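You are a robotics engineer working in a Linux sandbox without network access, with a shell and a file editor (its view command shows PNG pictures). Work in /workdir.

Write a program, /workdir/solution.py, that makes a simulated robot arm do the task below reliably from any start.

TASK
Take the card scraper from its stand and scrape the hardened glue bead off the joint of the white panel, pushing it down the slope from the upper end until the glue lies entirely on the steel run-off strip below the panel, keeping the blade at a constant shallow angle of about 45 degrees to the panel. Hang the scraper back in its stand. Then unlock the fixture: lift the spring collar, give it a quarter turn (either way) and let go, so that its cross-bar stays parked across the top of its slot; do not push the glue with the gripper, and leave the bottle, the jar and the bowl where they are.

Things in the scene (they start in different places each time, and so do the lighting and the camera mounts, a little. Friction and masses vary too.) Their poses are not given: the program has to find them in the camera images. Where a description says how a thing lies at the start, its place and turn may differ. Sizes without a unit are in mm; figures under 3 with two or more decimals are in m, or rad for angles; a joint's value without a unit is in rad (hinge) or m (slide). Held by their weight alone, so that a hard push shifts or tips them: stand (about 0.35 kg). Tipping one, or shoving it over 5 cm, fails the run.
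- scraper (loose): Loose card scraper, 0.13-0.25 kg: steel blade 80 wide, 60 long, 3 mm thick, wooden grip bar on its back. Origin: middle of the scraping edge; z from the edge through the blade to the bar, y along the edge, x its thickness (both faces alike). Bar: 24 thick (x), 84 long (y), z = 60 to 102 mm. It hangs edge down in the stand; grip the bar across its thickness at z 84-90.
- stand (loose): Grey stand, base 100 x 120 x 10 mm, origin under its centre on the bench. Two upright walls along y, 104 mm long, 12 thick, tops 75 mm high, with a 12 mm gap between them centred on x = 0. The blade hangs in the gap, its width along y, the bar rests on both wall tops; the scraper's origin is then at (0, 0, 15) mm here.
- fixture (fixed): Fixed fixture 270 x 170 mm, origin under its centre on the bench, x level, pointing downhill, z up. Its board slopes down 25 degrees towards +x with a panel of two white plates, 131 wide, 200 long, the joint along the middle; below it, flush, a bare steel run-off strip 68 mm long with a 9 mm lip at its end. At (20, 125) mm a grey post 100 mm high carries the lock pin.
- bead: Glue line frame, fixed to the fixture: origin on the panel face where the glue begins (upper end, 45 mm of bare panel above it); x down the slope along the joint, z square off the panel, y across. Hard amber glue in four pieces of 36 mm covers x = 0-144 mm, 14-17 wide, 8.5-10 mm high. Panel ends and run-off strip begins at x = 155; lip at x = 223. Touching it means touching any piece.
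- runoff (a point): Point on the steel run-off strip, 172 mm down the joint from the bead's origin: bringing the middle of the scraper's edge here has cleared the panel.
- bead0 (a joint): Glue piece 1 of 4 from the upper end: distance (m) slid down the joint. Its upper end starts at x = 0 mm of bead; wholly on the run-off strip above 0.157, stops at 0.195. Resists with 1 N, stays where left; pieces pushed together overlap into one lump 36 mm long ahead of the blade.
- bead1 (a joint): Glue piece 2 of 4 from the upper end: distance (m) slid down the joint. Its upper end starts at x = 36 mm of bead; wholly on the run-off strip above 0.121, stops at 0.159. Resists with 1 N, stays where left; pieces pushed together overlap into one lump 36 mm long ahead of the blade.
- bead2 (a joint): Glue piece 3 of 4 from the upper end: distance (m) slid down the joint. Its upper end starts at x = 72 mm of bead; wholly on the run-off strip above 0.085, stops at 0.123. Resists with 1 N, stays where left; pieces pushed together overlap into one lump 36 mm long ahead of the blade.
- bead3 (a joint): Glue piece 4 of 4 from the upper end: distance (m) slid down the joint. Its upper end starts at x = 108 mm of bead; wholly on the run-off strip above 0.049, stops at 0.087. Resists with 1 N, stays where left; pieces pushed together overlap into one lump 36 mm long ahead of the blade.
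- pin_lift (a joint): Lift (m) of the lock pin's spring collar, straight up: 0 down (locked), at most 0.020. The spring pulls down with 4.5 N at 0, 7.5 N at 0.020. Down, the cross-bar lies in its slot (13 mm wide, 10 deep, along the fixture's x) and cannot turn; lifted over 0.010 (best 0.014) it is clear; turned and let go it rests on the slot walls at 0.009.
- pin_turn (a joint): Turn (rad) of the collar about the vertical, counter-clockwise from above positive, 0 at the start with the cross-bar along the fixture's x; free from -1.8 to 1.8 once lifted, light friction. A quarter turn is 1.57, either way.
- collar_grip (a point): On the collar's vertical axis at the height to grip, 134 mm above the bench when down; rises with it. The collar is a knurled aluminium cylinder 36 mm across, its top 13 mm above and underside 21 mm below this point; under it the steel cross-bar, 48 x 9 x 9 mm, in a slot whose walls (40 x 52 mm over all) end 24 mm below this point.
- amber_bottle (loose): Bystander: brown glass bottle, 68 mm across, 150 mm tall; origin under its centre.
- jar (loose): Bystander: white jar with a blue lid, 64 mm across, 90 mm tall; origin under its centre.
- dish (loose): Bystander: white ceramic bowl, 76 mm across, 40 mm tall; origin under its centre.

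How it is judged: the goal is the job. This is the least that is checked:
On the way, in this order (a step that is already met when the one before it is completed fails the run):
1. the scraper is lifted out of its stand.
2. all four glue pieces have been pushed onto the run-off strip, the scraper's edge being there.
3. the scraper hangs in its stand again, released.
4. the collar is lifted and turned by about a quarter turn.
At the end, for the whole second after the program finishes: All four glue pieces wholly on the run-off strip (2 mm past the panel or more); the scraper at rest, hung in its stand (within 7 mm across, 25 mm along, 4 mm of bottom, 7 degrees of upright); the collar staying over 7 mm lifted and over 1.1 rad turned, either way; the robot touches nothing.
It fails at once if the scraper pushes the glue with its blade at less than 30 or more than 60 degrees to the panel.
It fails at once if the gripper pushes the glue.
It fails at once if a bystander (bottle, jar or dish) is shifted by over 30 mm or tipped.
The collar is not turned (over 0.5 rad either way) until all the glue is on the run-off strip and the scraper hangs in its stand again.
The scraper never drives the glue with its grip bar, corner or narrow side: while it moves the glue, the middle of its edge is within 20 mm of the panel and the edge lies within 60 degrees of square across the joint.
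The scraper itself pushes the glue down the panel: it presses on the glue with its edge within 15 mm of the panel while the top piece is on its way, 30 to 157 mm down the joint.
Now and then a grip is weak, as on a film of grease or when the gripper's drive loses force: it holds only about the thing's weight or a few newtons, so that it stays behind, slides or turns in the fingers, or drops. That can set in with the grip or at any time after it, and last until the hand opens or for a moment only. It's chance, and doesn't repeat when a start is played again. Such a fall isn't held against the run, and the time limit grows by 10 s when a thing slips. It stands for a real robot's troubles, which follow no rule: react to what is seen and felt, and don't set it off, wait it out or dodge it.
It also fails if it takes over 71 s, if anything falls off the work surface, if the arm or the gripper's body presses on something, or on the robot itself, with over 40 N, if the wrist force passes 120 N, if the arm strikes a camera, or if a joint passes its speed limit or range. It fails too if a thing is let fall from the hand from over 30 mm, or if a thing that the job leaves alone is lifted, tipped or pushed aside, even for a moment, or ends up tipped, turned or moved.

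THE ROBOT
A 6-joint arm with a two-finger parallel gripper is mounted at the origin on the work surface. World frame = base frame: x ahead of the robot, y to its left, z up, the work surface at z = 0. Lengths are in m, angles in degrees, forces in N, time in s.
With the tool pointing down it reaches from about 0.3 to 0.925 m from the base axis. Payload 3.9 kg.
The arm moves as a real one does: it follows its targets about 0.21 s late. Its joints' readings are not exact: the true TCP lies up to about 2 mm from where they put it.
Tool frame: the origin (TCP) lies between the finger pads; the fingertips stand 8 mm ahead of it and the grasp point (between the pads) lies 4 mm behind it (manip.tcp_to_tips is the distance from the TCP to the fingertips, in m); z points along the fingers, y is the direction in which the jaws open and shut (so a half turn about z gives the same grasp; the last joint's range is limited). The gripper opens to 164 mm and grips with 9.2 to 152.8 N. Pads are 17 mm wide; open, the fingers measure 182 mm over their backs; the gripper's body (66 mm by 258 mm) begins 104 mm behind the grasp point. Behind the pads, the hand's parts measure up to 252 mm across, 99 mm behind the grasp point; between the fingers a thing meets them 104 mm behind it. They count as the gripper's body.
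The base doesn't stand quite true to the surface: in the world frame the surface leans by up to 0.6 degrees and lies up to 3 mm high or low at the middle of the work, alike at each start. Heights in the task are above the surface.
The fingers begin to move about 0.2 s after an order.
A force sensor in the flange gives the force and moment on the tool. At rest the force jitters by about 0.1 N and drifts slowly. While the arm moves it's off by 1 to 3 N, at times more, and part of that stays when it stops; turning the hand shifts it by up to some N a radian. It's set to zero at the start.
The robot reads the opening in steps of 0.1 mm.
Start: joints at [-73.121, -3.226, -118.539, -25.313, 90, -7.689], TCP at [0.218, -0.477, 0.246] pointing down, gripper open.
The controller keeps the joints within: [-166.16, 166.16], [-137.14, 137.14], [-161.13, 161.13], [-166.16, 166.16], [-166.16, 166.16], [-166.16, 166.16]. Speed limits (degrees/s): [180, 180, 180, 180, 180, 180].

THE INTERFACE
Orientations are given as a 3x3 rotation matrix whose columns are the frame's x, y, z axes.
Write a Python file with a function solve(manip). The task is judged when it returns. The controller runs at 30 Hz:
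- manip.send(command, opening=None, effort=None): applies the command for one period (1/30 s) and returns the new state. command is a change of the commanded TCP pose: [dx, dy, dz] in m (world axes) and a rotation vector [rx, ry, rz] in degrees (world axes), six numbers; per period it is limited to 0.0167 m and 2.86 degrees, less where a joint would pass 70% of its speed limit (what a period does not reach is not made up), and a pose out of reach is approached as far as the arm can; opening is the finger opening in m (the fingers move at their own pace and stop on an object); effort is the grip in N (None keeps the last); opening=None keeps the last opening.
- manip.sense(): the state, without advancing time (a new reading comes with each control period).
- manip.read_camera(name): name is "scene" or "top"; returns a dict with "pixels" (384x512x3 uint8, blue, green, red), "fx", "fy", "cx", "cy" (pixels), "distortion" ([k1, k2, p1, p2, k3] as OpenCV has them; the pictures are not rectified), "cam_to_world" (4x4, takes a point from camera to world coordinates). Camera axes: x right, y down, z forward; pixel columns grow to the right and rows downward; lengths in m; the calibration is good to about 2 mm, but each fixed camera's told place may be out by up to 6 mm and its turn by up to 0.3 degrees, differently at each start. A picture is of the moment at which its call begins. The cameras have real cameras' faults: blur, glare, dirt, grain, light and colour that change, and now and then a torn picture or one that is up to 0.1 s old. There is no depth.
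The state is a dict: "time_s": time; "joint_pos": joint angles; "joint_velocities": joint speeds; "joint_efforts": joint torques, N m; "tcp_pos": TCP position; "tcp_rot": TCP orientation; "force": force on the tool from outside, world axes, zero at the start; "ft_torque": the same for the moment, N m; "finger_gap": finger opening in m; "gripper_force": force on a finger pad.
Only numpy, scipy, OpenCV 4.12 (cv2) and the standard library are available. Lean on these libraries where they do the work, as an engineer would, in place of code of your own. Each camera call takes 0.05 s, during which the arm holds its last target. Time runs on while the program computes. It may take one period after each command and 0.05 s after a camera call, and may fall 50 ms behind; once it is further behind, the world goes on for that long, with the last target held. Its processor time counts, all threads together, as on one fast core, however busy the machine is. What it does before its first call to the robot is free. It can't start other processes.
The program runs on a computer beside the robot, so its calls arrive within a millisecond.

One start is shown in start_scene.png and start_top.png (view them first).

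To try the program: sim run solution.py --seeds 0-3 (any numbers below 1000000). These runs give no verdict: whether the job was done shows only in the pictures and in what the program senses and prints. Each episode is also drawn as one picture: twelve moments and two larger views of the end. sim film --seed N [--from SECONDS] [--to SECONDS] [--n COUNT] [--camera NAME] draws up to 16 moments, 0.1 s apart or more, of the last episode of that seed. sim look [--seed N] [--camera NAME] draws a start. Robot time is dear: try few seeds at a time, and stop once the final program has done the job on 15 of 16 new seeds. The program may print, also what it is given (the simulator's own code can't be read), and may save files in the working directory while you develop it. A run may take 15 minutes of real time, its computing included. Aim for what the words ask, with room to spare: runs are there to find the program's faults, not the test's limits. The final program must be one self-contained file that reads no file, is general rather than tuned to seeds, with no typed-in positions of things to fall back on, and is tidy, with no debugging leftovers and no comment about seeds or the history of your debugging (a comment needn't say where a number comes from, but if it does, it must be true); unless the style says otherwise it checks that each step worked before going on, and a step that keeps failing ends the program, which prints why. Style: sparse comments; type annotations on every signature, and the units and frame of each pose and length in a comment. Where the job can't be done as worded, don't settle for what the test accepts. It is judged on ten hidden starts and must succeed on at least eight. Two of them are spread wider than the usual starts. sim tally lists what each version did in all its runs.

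View /workdir/start_scene.png

View /workdir/start_top.png

```bash
cd /workdir; ls -la; sim --help; sim run --help; sim look --help; sim film --help; nproc; python3 -c "import cv2,scipy,numpy;print(cv2.__version__,scipy.__version__,numpy.__version__)"
```

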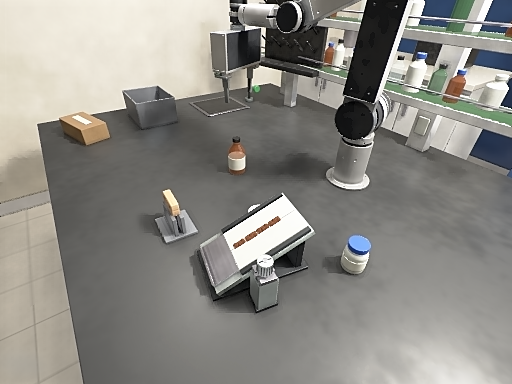

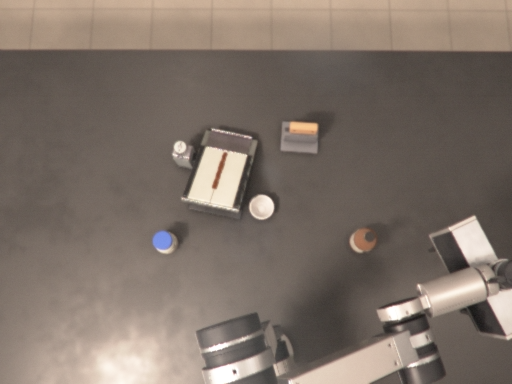

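```text
total 444
drwxr-xr-x  3 agent agent   4096 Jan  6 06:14 .
drwxr-xr-x 23 root  root    4096 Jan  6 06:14 ..
drwxr-xr-x  2 agent agent   4096 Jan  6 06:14 pics
-rw-r--r--  1 agent agent 212573 Jan  1  1970 start_scene.png
-rw-r--r--  1 agent agent 227344 Jan  1  1970 start_top.png
usage: sim [-h] {run,look,film,tally} ...

positional arguments:
  {run,look,film,tally}

options:
  -h, --help            show this help message and exit
usage: sim run [-h] [--seeds SEEDS] [--film] program

positional arguments:
  program

options:
  -h, --help     show this help message and exit
  --seeds SEEDS
  --film
usage: sim look [-h] [--seed SEED] [--camera CAMERA]

options:
  -h, --help       show this help message and exit
  --seed SEED
  --camera CAMERA
usage: sim film [-h] [--seed SEED] [--from START] [--to STOP] [--n N]
                [--camera CAMERA]

options:
  -h, --help       show this help message and exit
  --seed SEED
  --from START
  --to STOP
  --n N
  --camera CAMERA
4
4.12.0 1.16.1 2.3.5
```

```bash
cd /workdir; mkdir -p data; cat > cap.py <<'E'
import numpy as np, pickle, time, os
def solve(manip):
    s=manip.sense(); print(s, manip.tcp_to_tips, [a for a in dir(manip) if not a.startswith('_')])
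    out={'scene':[], 'top':[], 'state':s}
    for i in range(4):
        for c in ('scene','top'):
            out[c].append(manip.read_camera(c))
    for c in ('scene','top'):
        print(c,{k:v for k,v in out[c][0].items() if k!='pixels'})
    n=len(os.listdir('/workdir/data'))
    pickle.dump(out,open(f'/workdir/data/s{n}.pkl','wb'))
E
sim run cap.py --seeds 0-1; ls data pics; sim tally
```

```text
seed 0: ran (1.7 s)
  peaks (forces smoothed over 0.04 s; joint_speed as a share of its limit): {'wrist_N': 0.05, 'joint_speed': 0.0}
  printed:
    {'time_s': 0.0, 'joint_pos': array([ -73.12122342,   -3.20750488, -118.57553525,  -25.28910229,
             90.00019664,   -7.68980251]), 'joint_velocities': array([ 0.0541887 , -0.0392358 , -0.10961333, -0.05350596, -0.10032423,
           -0.01417111]), 'joint_efforts': array([ 1.01783944e-01, -2.66728308e+01,  2.95242202e+01, -7.79318794e+00,
            8.26424971e-04,  3.34581239e-03]), 'tcp_pos': array([ 0.21815027, -0.47708857,  0.24589516]), 'tcp_rot': array([[ 4.15781833e-01, -9.09464298e-01, -3.96685761e-04],
           [-9.09463361e-01, -4.15781980e-01,  1.31920756e-03],
           [-1.36470697e-03, -1.87731374e-04, -9.99999051e-01]]), 'force': array([0., 0., 0.]), 'ft_torque': array([-4.07764706e-05, -5.73737968e-04,  3.47060064e-04]), 'gripper_force': 0.0, 'finger_gap': 0.164076} 0.008 ['PlanningError', 'read_camera', 'send', 'sense', 'tcp_to_tips']
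    scene {'fx': 278.93333333333334, 'fy': 278.93333333333334, 'cx': 255.76666666666668, 'cy': 191.76666666666668, 'distortion': array([0., 0., 0., 0., 0.]), 'cam_to_world': array([[-0.8042185 ,  0.360397  , -0.4725956 ,  0.86070763],
           [ 0.59425916,  0.50020428, -0.62980293,  0.55724118],
           [ 0.00941525, -0.78734343, -0.61644276,  0.63159971],
           [ 0.        ,  0.        ,  0.        ,  1.        ]])}
    top {'fx': 487.04, 'fy': 487.04, 'cx': 267.65999999999997, 'cy': 199.82000000000002, 'distortion': array([-0.0148,  0.    ,  0.    ,  0.    ,  0.    ]), 'cam_to_world': array([[-2.22561695e-02, -9.80185508e-01,  1.96827421e-01,
             1.74843629e-01],
           [-9.99752269e-01,  2.18702197e-02, -4.13450270e-03,
            -3.37915177e-03],
           [-2.52079315e-04, -1.96870679e-01, -9.80429433e-01,
             1.52617841e+00],
           [ 0.00000000e+00,  0.00000000e+00,  0.00000000e+00,
             1.00000000e+00]])}
seed 1: ran (1.7 s)
  peaks (forces smoothed over 0.04 s; joint_speed as a share of its limit): {'wrist_N': 0.05, 'joint_speed': 0.0}
  printed:
    {'time_s': 0.0, 'joint_pos': array([ -73.12089417,   -3.20720314, -118.57599443,  -25.28943002,
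             90.00028965,   -7.68893162]), 'joint_velocities': array([-0.02862397,  0.01914135, -0.09195082, -0.0086495 ,  0.13011758,
            0.09031946]), 'joint_efforts': array([ 1.03591770e-01, -2.66837628e+01,  2.95283463e+01, -7.79194989e+00,
            1.00387038e-02,  7.77449159e-03]), 'tcp_pos': array([ 0.21815288, -0.47708522,  0.24588934]), 'tcp_rot': array([[ 4.15773233e-01, -9.09468230e-01, -3.97335142e-04],
           [-9.09467282e-01, -4.15773379e-01,  1.32691133e-03],
           [-1.37198507e-03, -1.90330902e-04, -9.99999041e-01]]), 'force': array([0., 0., 0.]), 'ft_torque': array([0.00664995, 0.00443304, 0.00250577]), 'gripper_force': 0.0, 'finger_gap': 0.164076} 0.008 ['PlanningError', 'read_camera', 'send', 'sense', 'tcp_to_tips']
    scene {'fx': 278.93333333333334, 'fy': 278.93333333333334, 'cx': 255.76666666666668, 'cy': 191.76666666666668, 'distortion': array([0., 0., 0., 0., 0.]), 'cam_to_world': array([[-0.78547697,  0.37060861, -0.49565632,  0.86339549],
           [ 0.61885013,  0.4795249 , -0.62215784,  0.53575445],
           [ 0.00710249, -0.79542764, -0.60600695,  0.59325839],
           [ 0.        ,  0.        ,  0.        ,  1.        ]])}
    top {'fx': 487.04, 'fy': 487.04, 'cx': 267.65999999999997, 'cy': 199.82000000000002, 'distortion': array([-0.0148,  0.    ,  0.    ,  0.    ,  0.    ]), 'cam_to_world': array([[-3.66365106e-02, -9.78517165e-01,  2.02884017e-01,
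             1.57395598e-01],
           [-9.99301287e-01,  3.73751361e-02, -1.90749025e-04,
             7.23347949e-03],
           [-7.39616655e-03, -2.02749247e-01, -9.79202757e-01,
             1.54726576e+00],
           [ 0.00000000e+00,  0.00000000e+00,  0.00000000e+00,
             1.00000000e+00]])}
2 run
data:
s0.pkl
s1.pkl

pics:
version 1, cap.py: 2 runs, on seeds 0-1; peak wrist force 0 N, highest fall 0 mm, largest shift of a thing to be left alone 0 mm
The program as it stands hasn't run.
```

```bash
cd /workdir; sim look --seed 2; sim look --seed 3 --camera top; ls -la pics; python3 -c "
import pickle,cv2,numpy as np
for n in (0,1):
  d=pickle.load(open(f'data/s{n}.pkl','rb'))
  a=[cv2.resize(d[c][0]['pixels'],None,fx=2,fy=2,interpolation=cv2.INTER_CUBIC) for c in ('scene','top')]
  cv2.imwrite(f'v{n}.png',np.hstack(a))
"
```

View /workdir/v0.png

View /workdir/v1.png

```text
picture: /workdir/pics/look_1.png
picture: /workdir/pics/look_2.png
total 432
drwxr-xr-x 2 agent agent   4096 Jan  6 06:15 .
drwxr-xr-x 4 agent agent   4096 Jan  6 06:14 ..
-rw-r--r-- 1 agent agent 194598 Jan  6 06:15 look_1.png
-rw-r--r-- 1 agent agent 236640 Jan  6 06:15 look_2.png
```

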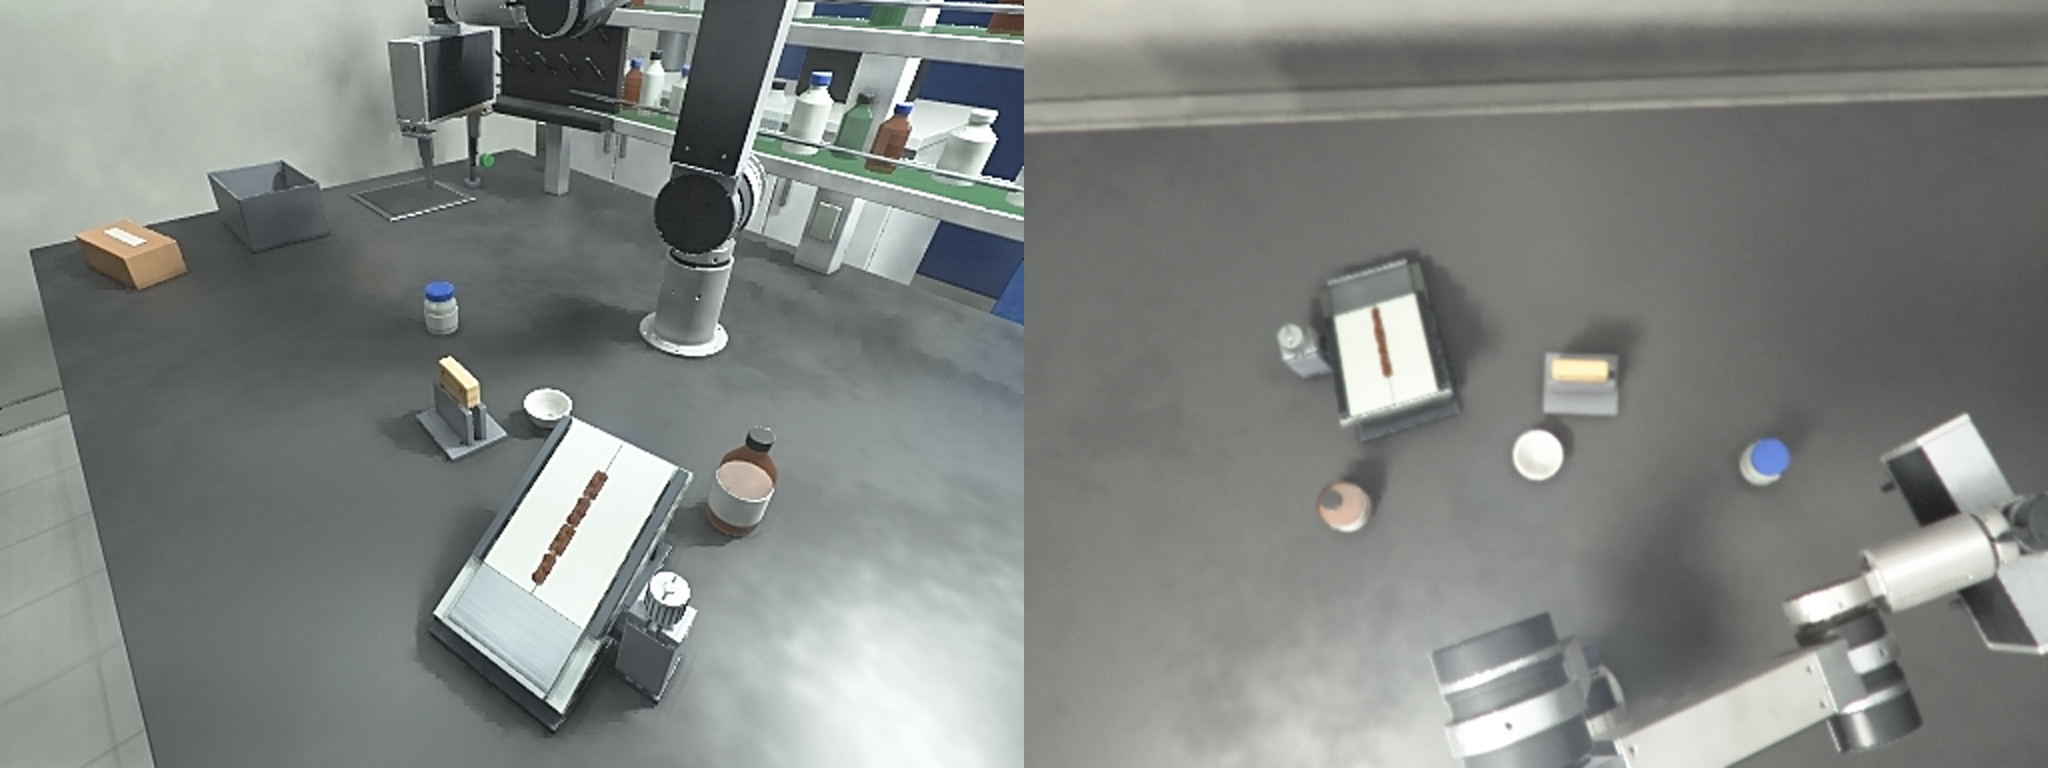

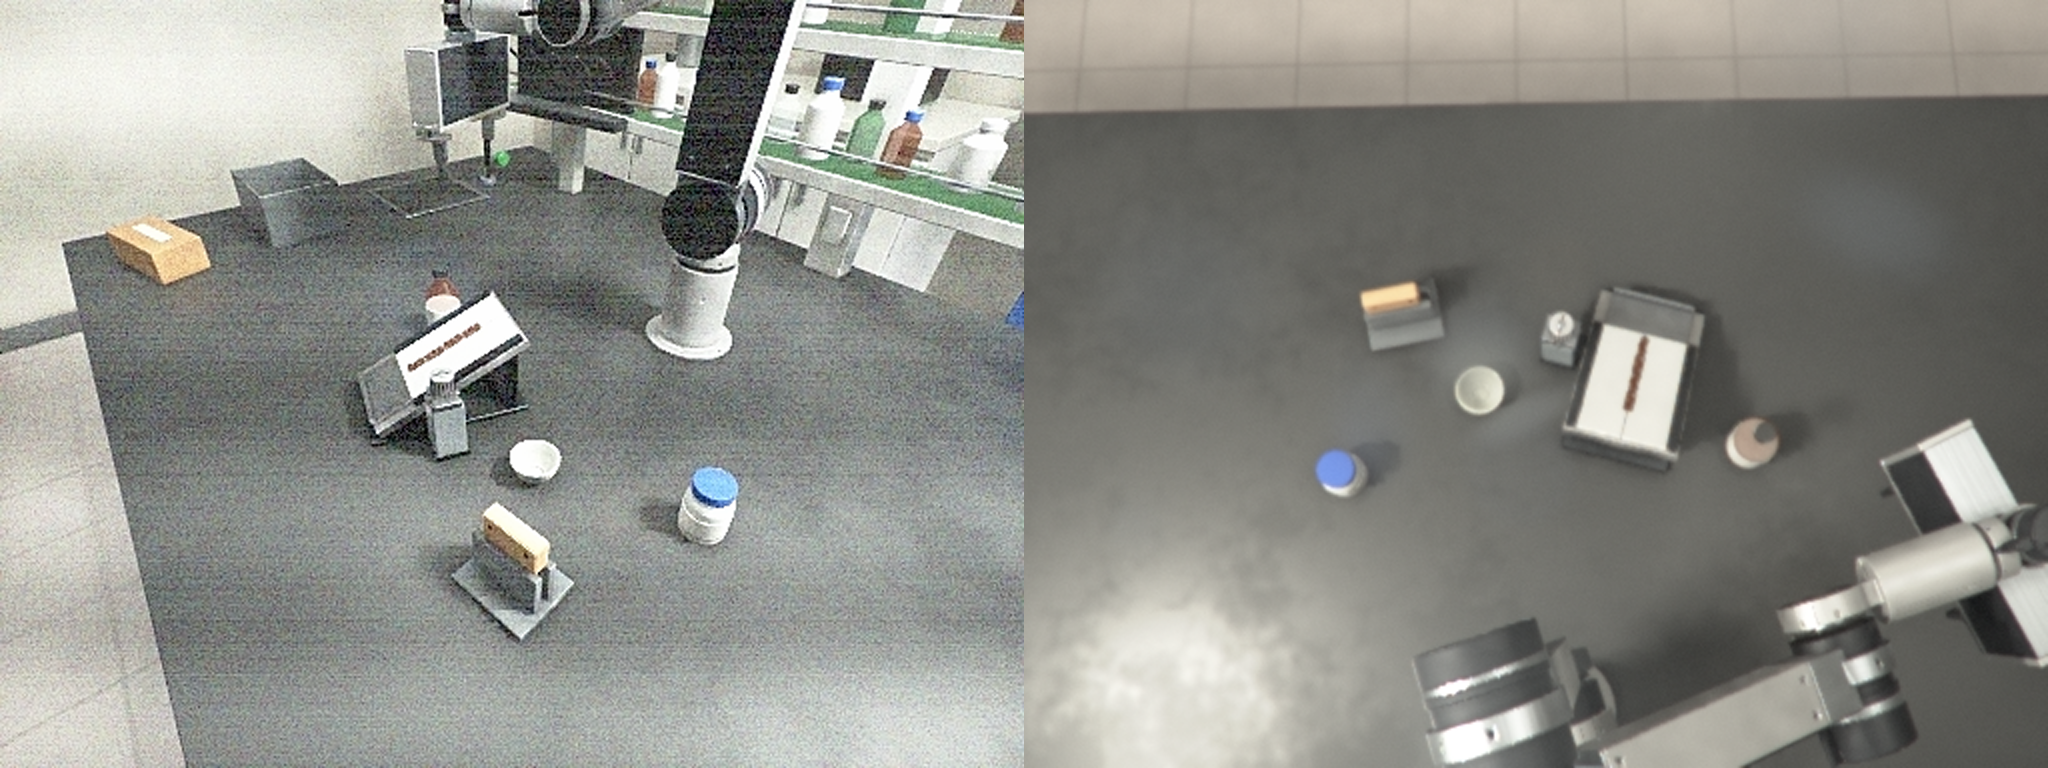

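```bash
cd /workdir; sed -i '/print/d' cap.py; sed -i 's/    for c in (.scene.,.top.):$/    for c in ("scene","top"):/' cap.py; cat > cap.py <<'E'
import pickle, os
def solve(manip):
    out={'scene':[], 'top':[], 'state':manip.sense()}
    for i in range(5):
        for c in ('scene','top'):
            out[c].append(manip.read_camera(c))
    fn='/workdir/data/c_%.5f.pkl'%out['top'][0]['cam_to_world'][0,3]
    print(fn)
    pickle.dump(out,open(fn,'wb'))
E
sim run cap.py --seeds 2-17 > cap.log; grep -E "^seed|pkl" cap.log | paste - - | awk '{s=$2; sub(":","",s); print "mv",$NF,"data/s" s ".pkl"}' | sh; ls data; python3 -c "
import pickle,cv2,numpy as np
for c in ('scene','top'):
  a=[np.median([f['pixels'] for f in pickle.load(open(f'data/s{n}.pkl','rb'))[c]],0).astype('uint8') for n in range(2,18)]
  cv2.imwrite(f'm_{c}.png',np.vstack([np.hstack(a[i*4:i*4+4]) for i in range(4)]))
"
```

View /workdir/m_scene.png

View /workdir/m_top.png

```text
s0.pkl
s1.pkl
s10.pkl
s11.pkl
s12.pkl
s13.pkl
s14.pkl
s15.pkl
s16.pkl
s17.pkl
s2.pkl
s3.pkl
s4.pkl
s5.pkl
s6.pkl
s7.pkl
s8.pkl
s9.pkl
```

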